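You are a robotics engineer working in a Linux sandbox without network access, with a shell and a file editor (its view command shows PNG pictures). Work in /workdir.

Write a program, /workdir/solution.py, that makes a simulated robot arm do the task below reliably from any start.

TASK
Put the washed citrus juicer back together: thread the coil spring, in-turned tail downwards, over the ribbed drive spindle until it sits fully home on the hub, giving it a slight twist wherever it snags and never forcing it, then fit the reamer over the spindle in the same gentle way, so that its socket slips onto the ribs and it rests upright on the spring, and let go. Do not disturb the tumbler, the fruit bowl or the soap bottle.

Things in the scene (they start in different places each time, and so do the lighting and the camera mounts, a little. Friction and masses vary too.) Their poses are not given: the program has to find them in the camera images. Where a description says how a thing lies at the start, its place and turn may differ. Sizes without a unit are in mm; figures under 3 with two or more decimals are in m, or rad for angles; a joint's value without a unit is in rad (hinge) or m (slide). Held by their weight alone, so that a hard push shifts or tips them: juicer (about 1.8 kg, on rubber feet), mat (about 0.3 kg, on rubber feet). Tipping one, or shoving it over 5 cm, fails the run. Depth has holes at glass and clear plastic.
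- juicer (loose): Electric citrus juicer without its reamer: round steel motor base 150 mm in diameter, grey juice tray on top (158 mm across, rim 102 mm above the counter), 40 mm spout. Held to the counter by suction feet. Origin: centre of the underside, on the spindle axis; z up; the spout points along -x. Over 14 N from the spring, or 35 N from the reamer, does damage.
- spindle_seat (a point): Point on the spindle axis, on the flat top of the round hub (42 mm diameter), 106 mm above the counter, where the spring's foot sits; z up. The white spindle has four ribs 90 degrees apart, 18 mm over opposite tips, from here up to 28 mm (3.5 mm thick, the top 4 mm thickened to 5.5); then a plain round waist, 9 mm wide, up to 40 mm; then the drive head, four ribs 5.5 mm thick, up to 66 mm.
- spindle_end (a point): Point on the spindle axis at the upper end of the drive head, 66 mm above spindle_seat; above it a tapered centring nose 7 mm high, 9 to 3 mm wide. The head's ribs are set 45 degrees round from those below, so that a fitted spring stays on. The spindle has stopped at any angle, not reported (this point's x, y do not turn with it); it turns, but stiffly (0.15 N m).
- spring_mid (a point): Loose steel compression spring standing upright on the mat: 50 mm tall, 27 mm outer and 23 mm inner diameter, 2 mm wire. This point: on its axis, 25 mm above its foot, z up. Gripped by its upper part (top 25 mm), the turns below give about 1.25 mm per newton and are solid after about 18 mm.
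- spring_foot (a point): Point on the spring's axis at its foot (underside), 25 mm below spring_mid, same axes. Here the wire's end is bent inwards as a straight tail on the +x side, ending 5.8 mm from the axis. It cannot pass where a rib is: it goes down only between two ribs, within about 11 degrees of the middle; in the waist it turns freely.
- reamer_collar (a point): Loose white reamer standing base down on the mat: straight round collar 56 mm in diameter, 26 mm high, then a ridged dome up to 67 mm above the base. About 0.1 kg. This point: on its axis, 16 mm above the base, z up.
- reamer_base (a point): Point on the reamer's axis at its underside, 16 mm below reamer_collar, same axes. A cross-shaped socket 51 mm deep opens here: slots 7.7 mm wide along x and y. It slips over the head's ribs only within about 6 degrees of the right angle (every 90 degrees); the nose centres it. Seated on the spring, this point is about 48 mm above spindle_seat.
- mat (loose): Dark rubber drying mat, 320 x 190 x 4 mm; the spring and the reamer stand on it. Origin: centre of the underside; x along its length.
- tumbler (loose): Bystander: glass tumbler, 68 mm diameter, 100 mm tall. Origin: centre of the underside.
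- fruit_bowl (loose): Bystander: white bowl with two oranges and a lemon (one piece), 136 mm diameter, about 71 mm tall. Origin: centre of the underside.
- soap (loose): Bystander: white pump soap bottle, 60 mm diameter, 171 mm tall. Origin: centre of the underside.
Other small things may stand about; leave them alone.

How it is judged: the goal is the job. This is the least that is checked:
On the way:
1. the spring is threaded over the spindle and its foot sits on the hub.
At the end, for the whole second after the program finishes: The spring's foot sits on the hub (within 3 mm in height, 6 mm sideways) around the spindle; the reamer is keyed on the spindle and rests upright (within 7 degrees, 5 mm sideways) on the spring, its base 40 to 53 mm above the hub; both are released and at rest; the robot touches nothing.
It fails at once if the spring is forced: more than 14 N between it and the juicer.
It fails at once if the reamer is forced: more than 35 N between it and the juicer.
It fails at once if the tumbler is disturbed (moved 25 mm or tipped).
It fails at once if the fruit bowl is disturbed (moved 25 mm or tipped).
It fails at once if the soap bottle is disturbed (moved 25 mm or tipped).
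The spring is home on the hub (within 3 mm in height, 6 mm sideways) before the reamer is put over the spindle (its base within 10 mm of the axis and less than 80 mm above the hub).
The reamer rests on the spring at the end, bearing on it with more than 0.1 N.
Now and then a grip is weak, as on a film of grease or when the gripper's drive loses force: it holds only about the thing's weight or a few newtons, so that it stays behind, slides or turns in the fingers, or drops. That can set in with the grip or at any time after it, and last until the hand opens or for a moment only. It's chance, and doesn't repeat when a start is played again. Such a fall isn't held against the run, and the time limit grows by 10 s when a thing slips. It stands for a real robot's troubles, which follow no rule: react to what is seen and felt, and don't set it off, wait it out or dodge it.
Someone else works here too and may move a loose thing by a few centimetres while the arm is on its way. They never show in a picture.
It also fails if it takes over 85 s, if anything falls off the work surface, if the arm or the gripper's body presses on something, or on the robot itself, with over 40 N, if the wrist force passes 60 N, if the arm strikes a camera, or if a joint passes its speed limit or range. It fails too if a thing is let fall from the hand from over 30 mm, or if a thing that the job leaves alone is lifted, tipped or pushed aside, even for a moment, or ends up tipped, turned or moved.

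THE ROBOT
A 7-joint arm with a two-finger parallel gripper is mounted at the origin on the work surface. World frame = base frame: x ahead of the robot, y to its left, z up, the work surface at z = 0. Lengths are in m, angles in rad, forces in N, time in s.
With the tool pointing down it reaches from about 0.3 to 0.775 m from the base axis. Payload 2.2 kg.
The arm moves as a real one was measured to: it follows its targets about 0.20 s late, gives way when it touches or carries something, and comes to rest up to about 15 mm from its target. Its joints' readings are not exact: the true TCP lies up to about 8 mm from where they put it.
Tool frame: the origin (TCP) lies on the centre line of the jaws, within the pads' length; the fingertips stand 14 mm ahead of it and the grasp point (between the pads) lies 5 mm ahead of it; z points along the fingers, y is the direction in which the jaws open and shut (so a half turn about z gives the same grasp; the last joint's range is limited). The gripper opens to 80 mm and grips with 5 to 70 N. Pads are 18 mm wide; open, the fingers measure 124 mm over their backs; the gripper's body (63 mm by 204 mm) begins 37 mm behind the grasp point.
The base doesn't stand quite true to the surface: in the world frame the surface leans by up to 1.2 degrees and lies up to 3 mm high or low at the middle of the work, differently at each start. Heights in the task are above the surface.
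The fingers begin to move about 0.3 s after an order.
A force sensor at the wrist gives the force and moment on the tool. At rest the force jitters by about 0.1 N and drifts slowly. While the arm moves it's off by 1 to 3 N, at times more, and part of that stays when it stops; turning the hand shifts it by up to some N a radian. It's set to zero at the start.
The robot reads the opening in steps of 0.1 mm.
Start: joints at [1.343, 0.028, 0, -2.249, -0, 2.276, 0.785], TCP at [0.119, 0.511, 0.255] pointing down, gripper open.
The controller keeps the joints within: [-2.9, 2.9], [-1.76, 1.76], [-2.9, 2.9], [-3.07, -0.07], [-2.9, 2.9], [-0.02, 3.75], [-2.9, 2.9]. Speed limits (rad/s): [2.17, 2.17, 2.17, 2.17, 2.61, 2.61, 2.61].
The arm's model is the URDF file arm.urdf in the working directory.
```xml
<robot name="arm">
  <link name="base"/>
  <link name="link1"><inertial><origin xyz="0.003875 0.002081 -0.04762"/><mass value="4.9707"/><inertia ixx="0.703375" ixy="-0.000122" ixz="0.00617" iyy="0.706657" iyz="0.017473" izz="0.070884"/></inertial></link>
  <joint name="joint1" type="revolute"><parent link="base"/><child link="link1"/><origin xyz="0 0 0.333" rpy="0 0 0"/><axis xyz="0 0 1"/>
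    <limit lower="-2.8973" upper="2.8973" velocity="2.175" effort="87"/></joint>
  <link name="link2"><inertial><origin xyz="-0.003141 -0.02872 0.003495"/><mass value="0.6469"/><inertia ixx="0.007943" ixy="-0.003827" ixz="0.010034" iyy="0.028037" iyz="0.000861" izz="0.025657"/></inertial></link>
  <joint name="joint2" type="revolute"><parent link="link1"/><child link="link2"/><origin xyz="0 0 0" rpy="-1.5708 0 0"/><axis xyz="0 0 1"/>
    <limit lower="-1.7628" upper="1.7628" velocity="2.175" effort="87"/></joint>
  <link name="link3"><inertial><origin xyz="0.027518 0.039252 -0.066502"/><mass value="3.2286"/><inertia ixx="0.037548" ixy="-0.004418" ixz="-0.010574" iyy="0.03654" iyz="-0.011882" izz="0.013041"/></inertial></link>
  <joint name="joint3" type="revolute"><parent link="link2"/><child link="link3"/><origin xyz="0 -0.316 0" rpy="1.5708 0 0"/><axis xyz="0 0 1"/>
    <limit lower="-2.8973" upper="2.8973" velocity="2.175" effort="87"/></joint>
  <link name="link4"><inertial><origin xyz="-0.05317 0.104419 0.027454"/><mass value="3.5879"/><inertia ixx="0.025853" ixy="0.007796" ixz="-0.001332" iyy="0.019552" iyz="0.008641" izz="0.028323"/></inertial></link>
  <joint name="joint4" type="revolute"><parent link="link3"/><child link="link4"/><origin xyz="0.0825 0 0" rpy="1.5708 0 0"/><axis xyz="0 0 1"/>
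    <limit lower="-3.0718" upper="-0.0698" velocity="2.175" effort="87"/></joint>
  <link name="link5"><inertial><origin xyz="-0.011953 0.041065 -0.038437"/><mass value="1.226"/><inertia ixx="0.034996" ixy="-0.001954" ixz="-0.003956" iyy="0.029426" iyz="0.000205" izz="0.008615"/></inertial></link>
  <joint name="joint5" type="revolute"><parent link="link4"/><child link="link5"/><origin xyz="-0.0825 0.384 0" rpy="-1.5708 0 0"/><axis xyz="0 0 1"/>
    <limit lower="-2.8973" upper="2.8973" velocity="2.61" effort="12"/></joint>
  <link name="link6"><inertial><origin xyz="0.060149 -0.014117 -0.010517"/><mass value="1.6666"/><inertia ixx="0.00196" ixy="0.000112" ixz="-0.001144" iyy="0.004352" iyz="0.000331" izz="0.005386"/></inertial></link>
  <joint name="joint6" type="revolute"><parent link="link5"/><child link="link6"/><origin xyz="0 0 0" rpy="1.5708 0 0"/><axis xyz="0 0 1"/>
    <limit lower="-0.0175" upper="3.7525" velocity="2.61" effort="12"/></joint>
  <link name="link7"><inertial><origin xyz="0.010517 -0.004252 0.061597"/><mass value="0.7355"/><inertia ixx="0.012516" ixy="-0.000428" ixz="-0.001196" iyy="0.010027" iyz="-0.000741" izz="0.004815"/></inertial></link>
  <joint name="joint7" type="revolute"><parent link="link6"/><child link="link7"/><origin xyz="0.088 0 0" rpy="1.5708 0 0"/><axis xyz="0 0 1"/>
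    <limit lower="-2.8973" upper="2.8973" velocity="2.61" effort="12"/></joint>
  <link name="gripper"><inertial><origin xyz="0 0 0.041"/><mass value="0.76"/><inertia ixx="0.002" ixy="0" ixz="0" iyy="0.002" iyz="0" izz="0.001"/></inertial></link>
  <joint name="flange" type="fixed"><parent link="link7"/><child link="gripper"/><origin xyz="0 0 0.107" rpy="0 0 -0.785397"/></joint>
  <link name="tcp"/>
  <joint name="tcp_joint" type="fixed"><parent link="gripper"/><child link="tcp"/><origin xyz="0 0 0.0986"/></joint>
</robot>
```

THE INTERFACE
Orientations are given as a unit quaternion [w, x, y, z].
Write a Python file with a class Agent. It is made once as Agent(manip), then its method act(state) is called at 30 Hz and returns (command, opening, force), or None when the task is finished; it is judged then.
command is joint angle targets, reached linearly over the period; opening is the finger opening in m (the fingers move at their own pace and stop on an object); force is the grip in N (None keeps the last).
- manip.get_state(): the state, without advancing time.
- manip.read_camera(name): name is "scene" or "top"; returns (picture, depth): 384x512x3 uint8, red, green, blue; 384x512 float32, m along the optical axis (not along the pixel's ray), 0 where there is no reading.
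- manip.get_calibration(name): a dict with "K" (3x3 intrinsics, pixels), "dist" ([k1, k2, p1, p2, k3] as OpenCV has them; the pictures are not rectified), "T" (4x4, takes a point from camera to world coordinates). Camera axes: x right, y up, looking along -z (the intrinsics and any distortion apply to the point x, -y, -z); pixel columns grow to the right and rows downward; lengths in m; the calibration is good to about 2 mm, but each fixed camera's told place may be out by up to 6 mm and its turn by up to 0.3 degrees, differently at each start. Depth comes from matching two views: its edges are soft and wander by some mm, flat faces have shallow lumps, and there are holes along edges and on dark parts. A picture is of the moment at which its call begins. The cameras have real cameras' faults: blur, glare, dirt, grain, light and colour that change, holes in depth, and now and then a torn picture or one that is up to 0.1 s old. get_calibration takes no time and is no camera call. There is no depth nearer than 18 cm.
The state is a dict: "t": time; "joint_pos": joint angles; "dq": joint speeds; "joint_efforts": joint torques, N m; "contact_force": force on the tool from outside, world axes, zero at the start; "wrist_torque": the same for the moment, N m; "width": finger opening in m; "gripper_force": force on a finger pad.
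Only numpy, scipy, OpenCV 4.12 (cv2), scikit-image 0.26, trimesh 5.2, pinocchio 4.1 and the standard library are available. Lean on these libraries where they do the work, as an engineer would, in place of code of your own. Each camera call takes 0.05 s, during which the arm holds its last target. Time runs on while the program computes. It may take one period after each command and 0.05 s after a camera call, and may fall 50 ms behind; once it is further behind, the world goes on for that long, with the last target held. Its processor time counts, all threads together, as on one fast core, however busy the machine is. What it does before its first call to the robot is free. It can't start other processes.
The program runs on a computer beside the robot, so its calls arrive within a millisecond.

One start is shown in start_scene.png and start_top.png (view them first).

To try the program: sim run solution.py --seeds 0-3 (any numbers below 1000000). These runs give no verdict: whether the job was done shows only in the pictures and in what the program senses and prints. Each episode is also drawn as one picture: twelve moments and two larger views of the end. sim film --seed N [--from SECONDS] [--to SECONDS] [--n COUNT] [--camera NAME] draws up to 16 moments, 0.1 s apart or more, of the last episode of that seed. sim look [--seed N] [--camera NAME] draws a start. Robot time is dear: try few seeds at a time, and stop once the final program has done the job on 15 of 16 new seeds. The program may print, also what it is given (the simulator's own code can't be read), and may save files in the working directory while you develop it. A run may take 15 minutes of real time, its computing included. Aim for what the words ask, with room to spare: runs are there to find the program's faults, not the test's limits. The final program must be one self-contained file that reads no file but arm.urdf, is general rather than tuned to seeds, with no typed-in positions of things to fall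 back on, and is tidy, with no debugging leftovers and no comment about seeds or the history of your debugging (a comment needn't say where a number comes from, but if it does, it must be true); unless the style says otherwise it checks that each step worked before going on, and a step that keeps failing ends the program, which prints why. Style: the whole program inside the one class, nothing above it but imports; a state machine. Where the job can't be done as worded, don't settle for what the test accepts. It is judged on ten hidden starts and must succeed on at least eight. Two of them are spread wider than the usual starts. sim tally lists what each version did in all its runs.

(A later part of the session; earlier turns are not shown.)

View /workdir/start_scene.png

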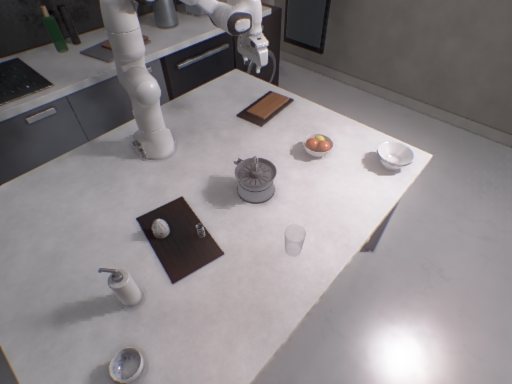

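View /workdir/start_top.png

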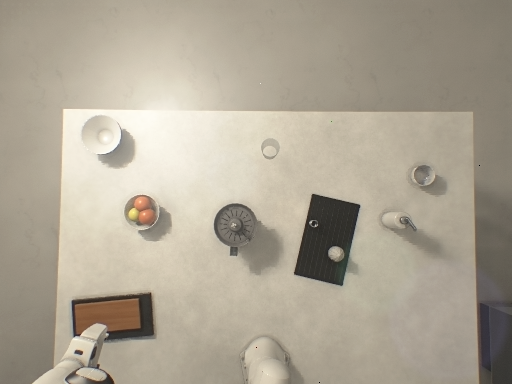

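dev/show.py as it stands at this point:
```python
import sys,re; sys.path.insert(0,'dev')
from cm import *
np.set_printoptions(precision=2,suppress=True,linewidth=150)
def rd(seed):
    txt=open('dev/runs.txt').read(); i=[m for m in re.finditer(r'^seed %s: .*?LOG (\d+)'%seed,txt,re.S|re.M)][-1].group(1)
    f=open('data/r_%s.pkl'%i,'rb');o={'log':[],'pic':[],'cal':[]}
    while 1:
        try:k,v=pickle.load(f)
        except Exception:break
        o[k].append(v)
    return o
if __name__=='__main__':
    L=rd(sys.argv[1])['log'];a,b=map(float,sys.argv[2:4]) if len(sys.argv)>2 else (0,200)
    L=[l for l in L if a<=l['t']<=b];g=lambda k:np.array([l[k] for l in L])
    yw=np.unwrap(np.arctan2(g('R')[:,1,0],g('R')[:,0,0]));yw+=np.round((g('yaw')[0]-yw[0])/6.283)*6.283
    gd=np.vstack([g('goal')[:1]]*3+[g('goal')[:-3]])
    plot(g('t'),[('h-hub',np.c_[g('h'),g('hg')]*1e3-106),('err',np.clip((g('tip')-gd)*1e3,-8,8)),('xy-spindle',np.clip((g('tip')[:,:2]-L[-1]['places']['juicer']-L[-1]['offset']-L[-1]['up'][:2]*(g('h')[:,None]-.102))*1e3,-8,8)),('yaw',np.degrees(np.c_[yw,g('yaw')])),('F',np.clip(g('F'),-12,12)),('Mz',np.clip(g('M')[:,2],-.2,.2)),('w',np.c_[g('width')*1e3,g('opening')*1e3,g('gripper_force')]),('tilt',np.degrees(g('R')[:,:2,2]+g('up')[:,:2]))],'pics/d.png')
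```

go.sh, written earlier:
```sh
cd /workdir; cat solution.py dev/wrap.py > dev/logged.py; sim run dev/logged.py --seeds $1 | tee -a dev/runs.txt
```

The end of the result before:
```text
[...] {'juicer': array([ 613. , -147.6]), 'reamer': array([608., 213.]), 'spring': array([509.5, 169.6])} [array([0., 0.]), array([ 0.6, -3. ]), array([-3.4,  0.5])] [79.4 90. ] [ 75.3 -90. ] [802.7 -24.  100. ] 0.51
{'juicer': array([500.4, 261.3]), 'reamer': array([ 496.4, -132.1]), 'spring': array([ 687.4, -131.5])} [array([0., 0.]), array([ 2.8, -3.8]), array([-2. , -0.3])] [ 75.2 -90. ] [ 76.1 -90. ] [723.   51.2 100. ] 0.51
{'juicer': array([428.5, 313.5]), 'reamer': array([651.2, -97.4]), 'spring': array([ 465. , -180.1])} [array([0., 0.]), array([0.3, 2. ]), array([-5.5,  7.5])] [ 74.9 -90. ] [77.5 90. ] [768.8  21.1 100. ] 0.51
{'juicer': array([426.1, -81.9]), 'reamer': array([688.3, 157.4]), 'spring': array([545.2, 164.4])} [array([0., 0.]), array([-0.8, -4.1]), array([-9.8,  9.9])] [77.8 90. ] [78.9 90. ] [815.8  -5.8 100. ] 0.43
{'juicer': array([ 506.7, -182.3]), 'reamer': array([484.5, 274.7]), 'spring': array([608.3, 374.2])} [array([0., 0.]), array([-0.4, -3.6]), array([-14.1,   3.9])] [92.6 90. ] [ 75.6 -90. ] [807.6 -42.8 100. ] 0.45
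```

```bash
cd /workdir; bash dev/go.sh 0-1; python3 dev/show.py 0
```

View /workdir/pics/d.png

```text
seed 0: ran (43.98 s, 0.17 s of it while the program computed)
  peaks (forces smoothed over 0.04 s; joint_speed as a share of its limit): {'wrist_N': 4.83, 'joint_speed': 0.76}
  printed:
    LOG 16037141
    9.5 s, feel_spindle: spindle found, [-0.  -3.4] mm off -> pick_spring
    24.5 s, thread_spring: seated at -0.4 mm -> check_spring
    26.4 s, check_spring: the spring is home -> pick_reamer
    40.1 s, fit_reamer: seated at 48.6 mm -> check_reamer
seed 1: stopped at 51.50 s: the program stopped with an error, or used up its computing time (51.5 s, 0.2 s of it while the program computed)
  peaks (forces smoothed over 0.04 s; joint_speed as a share of its limit): {'wrist_N': 6.01, 'joint_speed': 0.75}
  printed:
    Traceback (most recent call last):
      File "/workdir/dev/logged.py", line 756, in act
        for p in s._pics: pickle.dump(('pic',p),s._f)
                          ~~~~~~~~~~~^^^^^^^^^^^^^^^^
    OSError: [Errno 27] File too large
    LOG 16037144
    9.8 s, feel_spindle: spindle found, [  8.8 -15.5] mm off -> pick_spring
    12.3 s, pick_spring: the spring is not where it was -> pick_spring
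    16.9 s, pick_spring: the spring is not where it was -> pick_spring
    21.4 s, pick_spring: the spring is not where it was -> pick_spring
    40.1 s, thread_spring: seated at 2.2 mm -> check_spring
    42.0 s, check_spring: the spring is home -> pick_reamer
seed 0 drawn, picture: /workdir/pics/film_14_0.png
seed 1 drawn, picture: /workdir/pics/film_14_1.png
2 run
```

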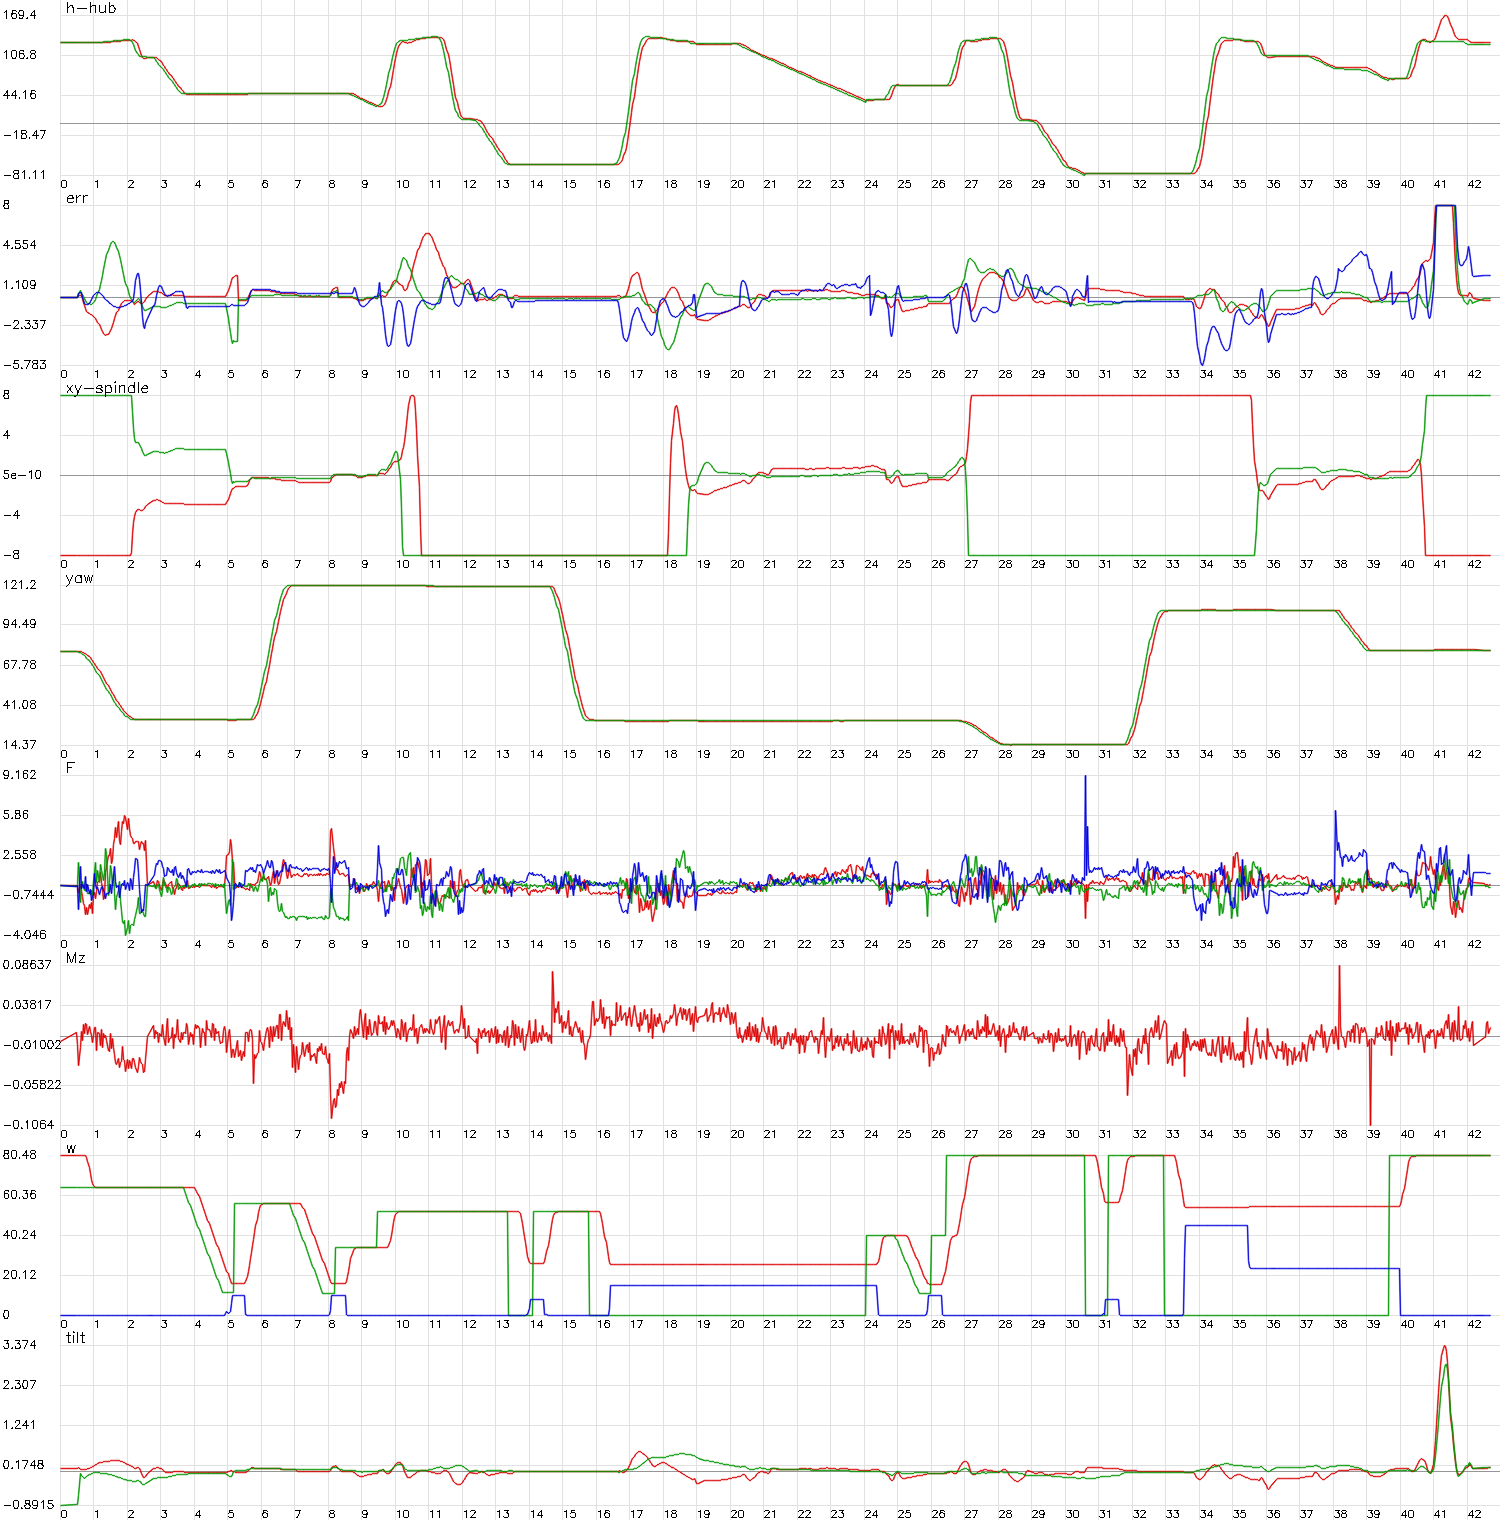

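View /workdir/pics/film_14_0.png

```bash
cd /workdir; python3 dev/show.py 1 28 51; cat > /tmp/a.py <<'E'
import sys; sys.path.insert(0,'dev')
from show import *
L=rd(0)['log']
for a,b in zip(L,L[1:]):
    if 40.6<a['t']<41.7: print('%.2f'%a['t'],a['joint_pos'][[0,1,3,5]],a['dq'][[0,1,3,5]],((b['u']-a['u'])*30)[[0,1,3,5]])
L=rd(1)['log'];p=None
for l in L:
    k=str(l['places'])
    if k!=p:print(l['t'],{k:v*1e3 for k,v in l['places'].items()},{k:v*1e3 for k,v in l['sight'].items()});p=k
E
python3 /tmp/a.py; ls -la data/r_*; sim tally
```

View /workdir/pics/d.png

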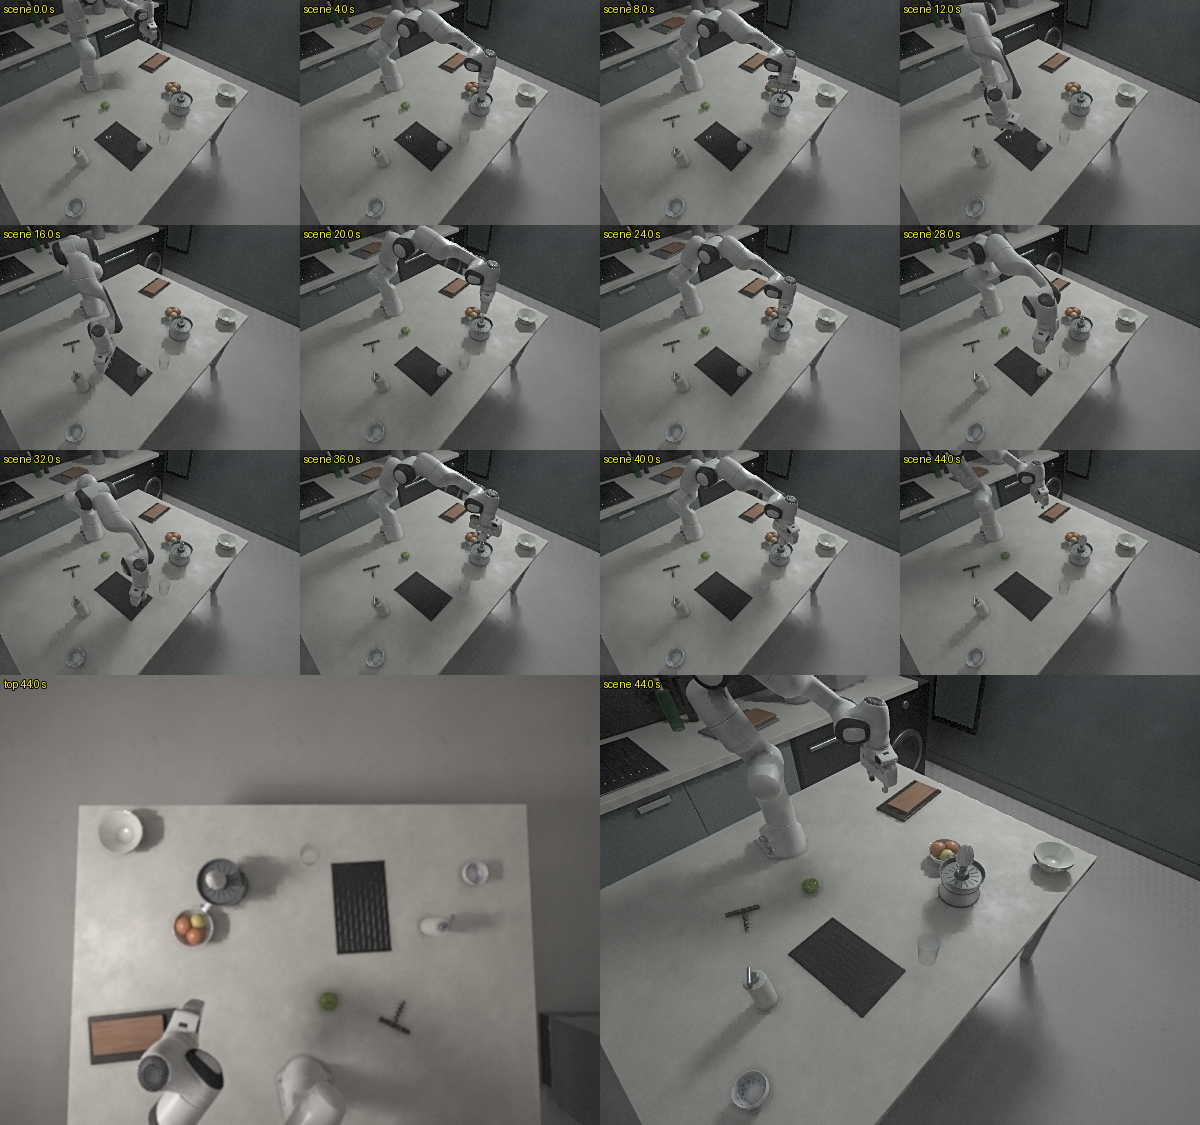

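```text
40.62 [ 0.38  0.58 -1.46  2.04] [ 0.02 -0.17  0.   -0.16] [ 0.34 -1.06 -1.34  0.33]
40.65 [ 0.38  0.57 -1.46  2.04] [ 0.05 -0.17 -0.1  -0.06] [ 0.38 -1.15 -1.37  0.28]
40.68 [ 0.38  0.56 -1.47  2.04] [ 0.09 -0.21 -0.28  0.03] [ 0.42 -1.01 -1.46  0.49]
40.72 [ 0.38  0.56 -1.48  2.04] [ 0.13 -0.25 -0.45  0.17] [ 0.46 -1.01 -1.51  0.54]
40.75 [ 0.39  0.55 -1.5   2.05] [ 0.18 -0.31 -0.6   0.24] [ 0.5  -1.05 -1.54  0.54]
40.78 [ 0.4   0.53 -1.52  2.06] [ 0.22 -0.39 -0.73  0.28] [ 0.53 -1.07 -1.55  0.55]
40.82 [ 0.4   0.52 -1.55  2.07] [ 0.28 -0.48 -0.84  0.31] [ 0.56 -1.08 -1.55  0.54]
40.85 [ 0.41  0.5  -1.57  2.08] [ 0.33 -0.57 -0.94  0.35] [ 0.59 -1.08 -1.54  0.53]
40.88 [ 0.43  0.48 -1.61  2.09] [ 0.38 -0.66 -1.05  0.38] [ 0.61 -1.1  -1.53  0.51]
40.92 [ 0.44  0.46 -1.64  2.11] [ 0.43 -0.74 -1.14  0.4 ] [ 0.63 -1.1  -1.51  0.48]
40.95 [ 0.45  0.43 -1.68  2.12] [ 0.48 -0.82 -1.2   0.46] [ 0.65 -1.11 -1.48  0.45]
40.98 [ 0.47  0.4  -1.72  2.14] [ 0.52 -0.88 -1.22  0.49] [ 0.66 -1.11 -1.45  0.41]
41.02 [ 0.49  0.37 -1.76  2.15] [ 0.56 -0.94 -1.23  0.51] [ 0.67 -1.12 -1.42  0.38]
41.05 [ 0.51  0.34 -1.81  2.17] [ 0.59 -0.99 -1.23  0.5 ] [ 0.68 -1.11 -1.37  0.34]
41.08 [ 0.53  0.31 -1.85  2.18] [ 0.62 -1.04 -1.23  0.48] [ 0.67 -1.1  -1.33  0.3 ]
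41.12 [ 0.55  0.27 -1.89  2.2 ] [ 0.65 -1.08 -1.24  0.45] [ 0.67 -1.09 -1.27  0.27]
41.15 [ 0.57  0.24 -1.93  2.21] [ 0.67 -1.12 -1.25  0.42] [ 0.66 -1.06 -1.21  0.23]
41.18 [ 0.59  0.2  -1.97  2.23] [ 0.68 -1.15 -1.26  0.39] [ 0.64 -1.03 -1.15  0.17]
41.22 [ 0.62  0.16 -2.01  2.24] [ 0.69 -1.17 -1.27  0.35] [ 0.62 -1.   -1.08  0.12]
41.25 [ 0.64  0.12 -2.06  2.25] [ 0.7  -1.18 -1.29  0.32] [ 0.59 -0.95 -1.01  0.08]
41.28 [ 0.66  0.08 -2.1   2.26] [ 0.69 -1.18 -1.32  0.29] [ 0.56 -0.9  -0.93  0.04]
41.32 [ 0.69  0.04 -2.14  2.27] [ 0.69 -1.17 -1.34  0.25] [ 0.53 -0.85 -0.84  0.01]
41.35 [ 0.71  0.   -2.19  2.28] [ 0.67 -1.16 -1.37  0.21] [ 0.49 -0.78 -0.76 -0.02]
41.38 [ 0.73 -0.03 -2.23  2.28] [ 0.66 -1.14 -1.4   0.17] [ 0.45 -0.7  -0.67 -0.05]
41.42 [ 0.75 -0.07 -2.28  2.29] [ 0.64 -1.11 -1.43  0.13] [ 0.4  -0.62 -0.58 -0.07]
41.45 [ 0.77 -0.11 -2.33  2.29] [ 0.61 -1.07 -1.46  0.1 ] [ 0.36 -0.53 -0.48 -0.08]
41.48 [ 0.79 -0.14 -2.38  2.29] [ 0.58 -1.02 -1.48  0.09] [ 0.31 -0.44 -0.39 -0.08]
41.52 [ 0.81 -0.18 -2.43  2.3 ] [ 0.55 -0.96 -1.43  0.14] [ 0.26 -0.42 -0.06 -1.08]
41.55 [ 0.83 -0.21 -2.47  2.3 ] [ 0.51 -0.9  -1.33  0.16] [ 0.21 -0.25 -0.23 -0.08]
41.58 [ 0.85 -0.24 -2.52  2.31] [ 0.47 -0.84 -1.21  0.15] [ 0.17 -0.16 -0.15 -0.07]
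41.62 [ 0.86 -0.26 -2.55  2.31] [ 0.42 -0.78 -1.07  0.13] [ 0.13 -0.07 -0.08 -0.06]
41.65 [ 0.88 -0.29 -2.59  2.31] [ 0.38 -0.73 -0.91 -0.02] [ 0.09  0.   -0.02 -0.05]
41.68 [ 0.89 -0.31 -2.61  2.31] [ 0.33 -0.67 -0.78  0.01] [ 0.06  0.06  0.02 -0.04]
0.0 {'juicer': array([ 541.72, -166.3 ]), 'reamer': array([563.65, 148.38]), 'spring': array([601.85, 217.6 ])} {'juicer': array([ 541.72, -166.3 ]), 'reamer': array([562.71, 149.36]), 'spring': array([591.88, 226.23])}
-rw-r--r-- 1 agent agent 39233258 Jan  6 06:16 data/r_16037141.pkl
-rw-r--r-- 1 agent agent 67108864 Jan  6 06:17 data/r_16037144.pkl
version 1, dev/probe0.py: 2 runs, on seeds 0-1; peak wrist force 0 N, highest fall 0 mm, largest shift of a thing to be left alone 0 mm
version 2, dev/probe0.py: 8 runs, on seeds 2-9; peak wrist force 0 N, highest fall 0 mm, largest shift of a thing to be left alone 0 mm
version 3, dev/probe1.py: 2 runs, on seeds 0-1; peak wrist force 1 N, highest fall 0 mm, largest shift of a thing to be left alone 0 mm
version 4, dev/logged.py: 2 runs, on seeds 0-1; peak wrist force 6 N, highest fall 0 mm, largest shift of a thing to be left alone 0 mm
The program as it stands hasn't run.
```

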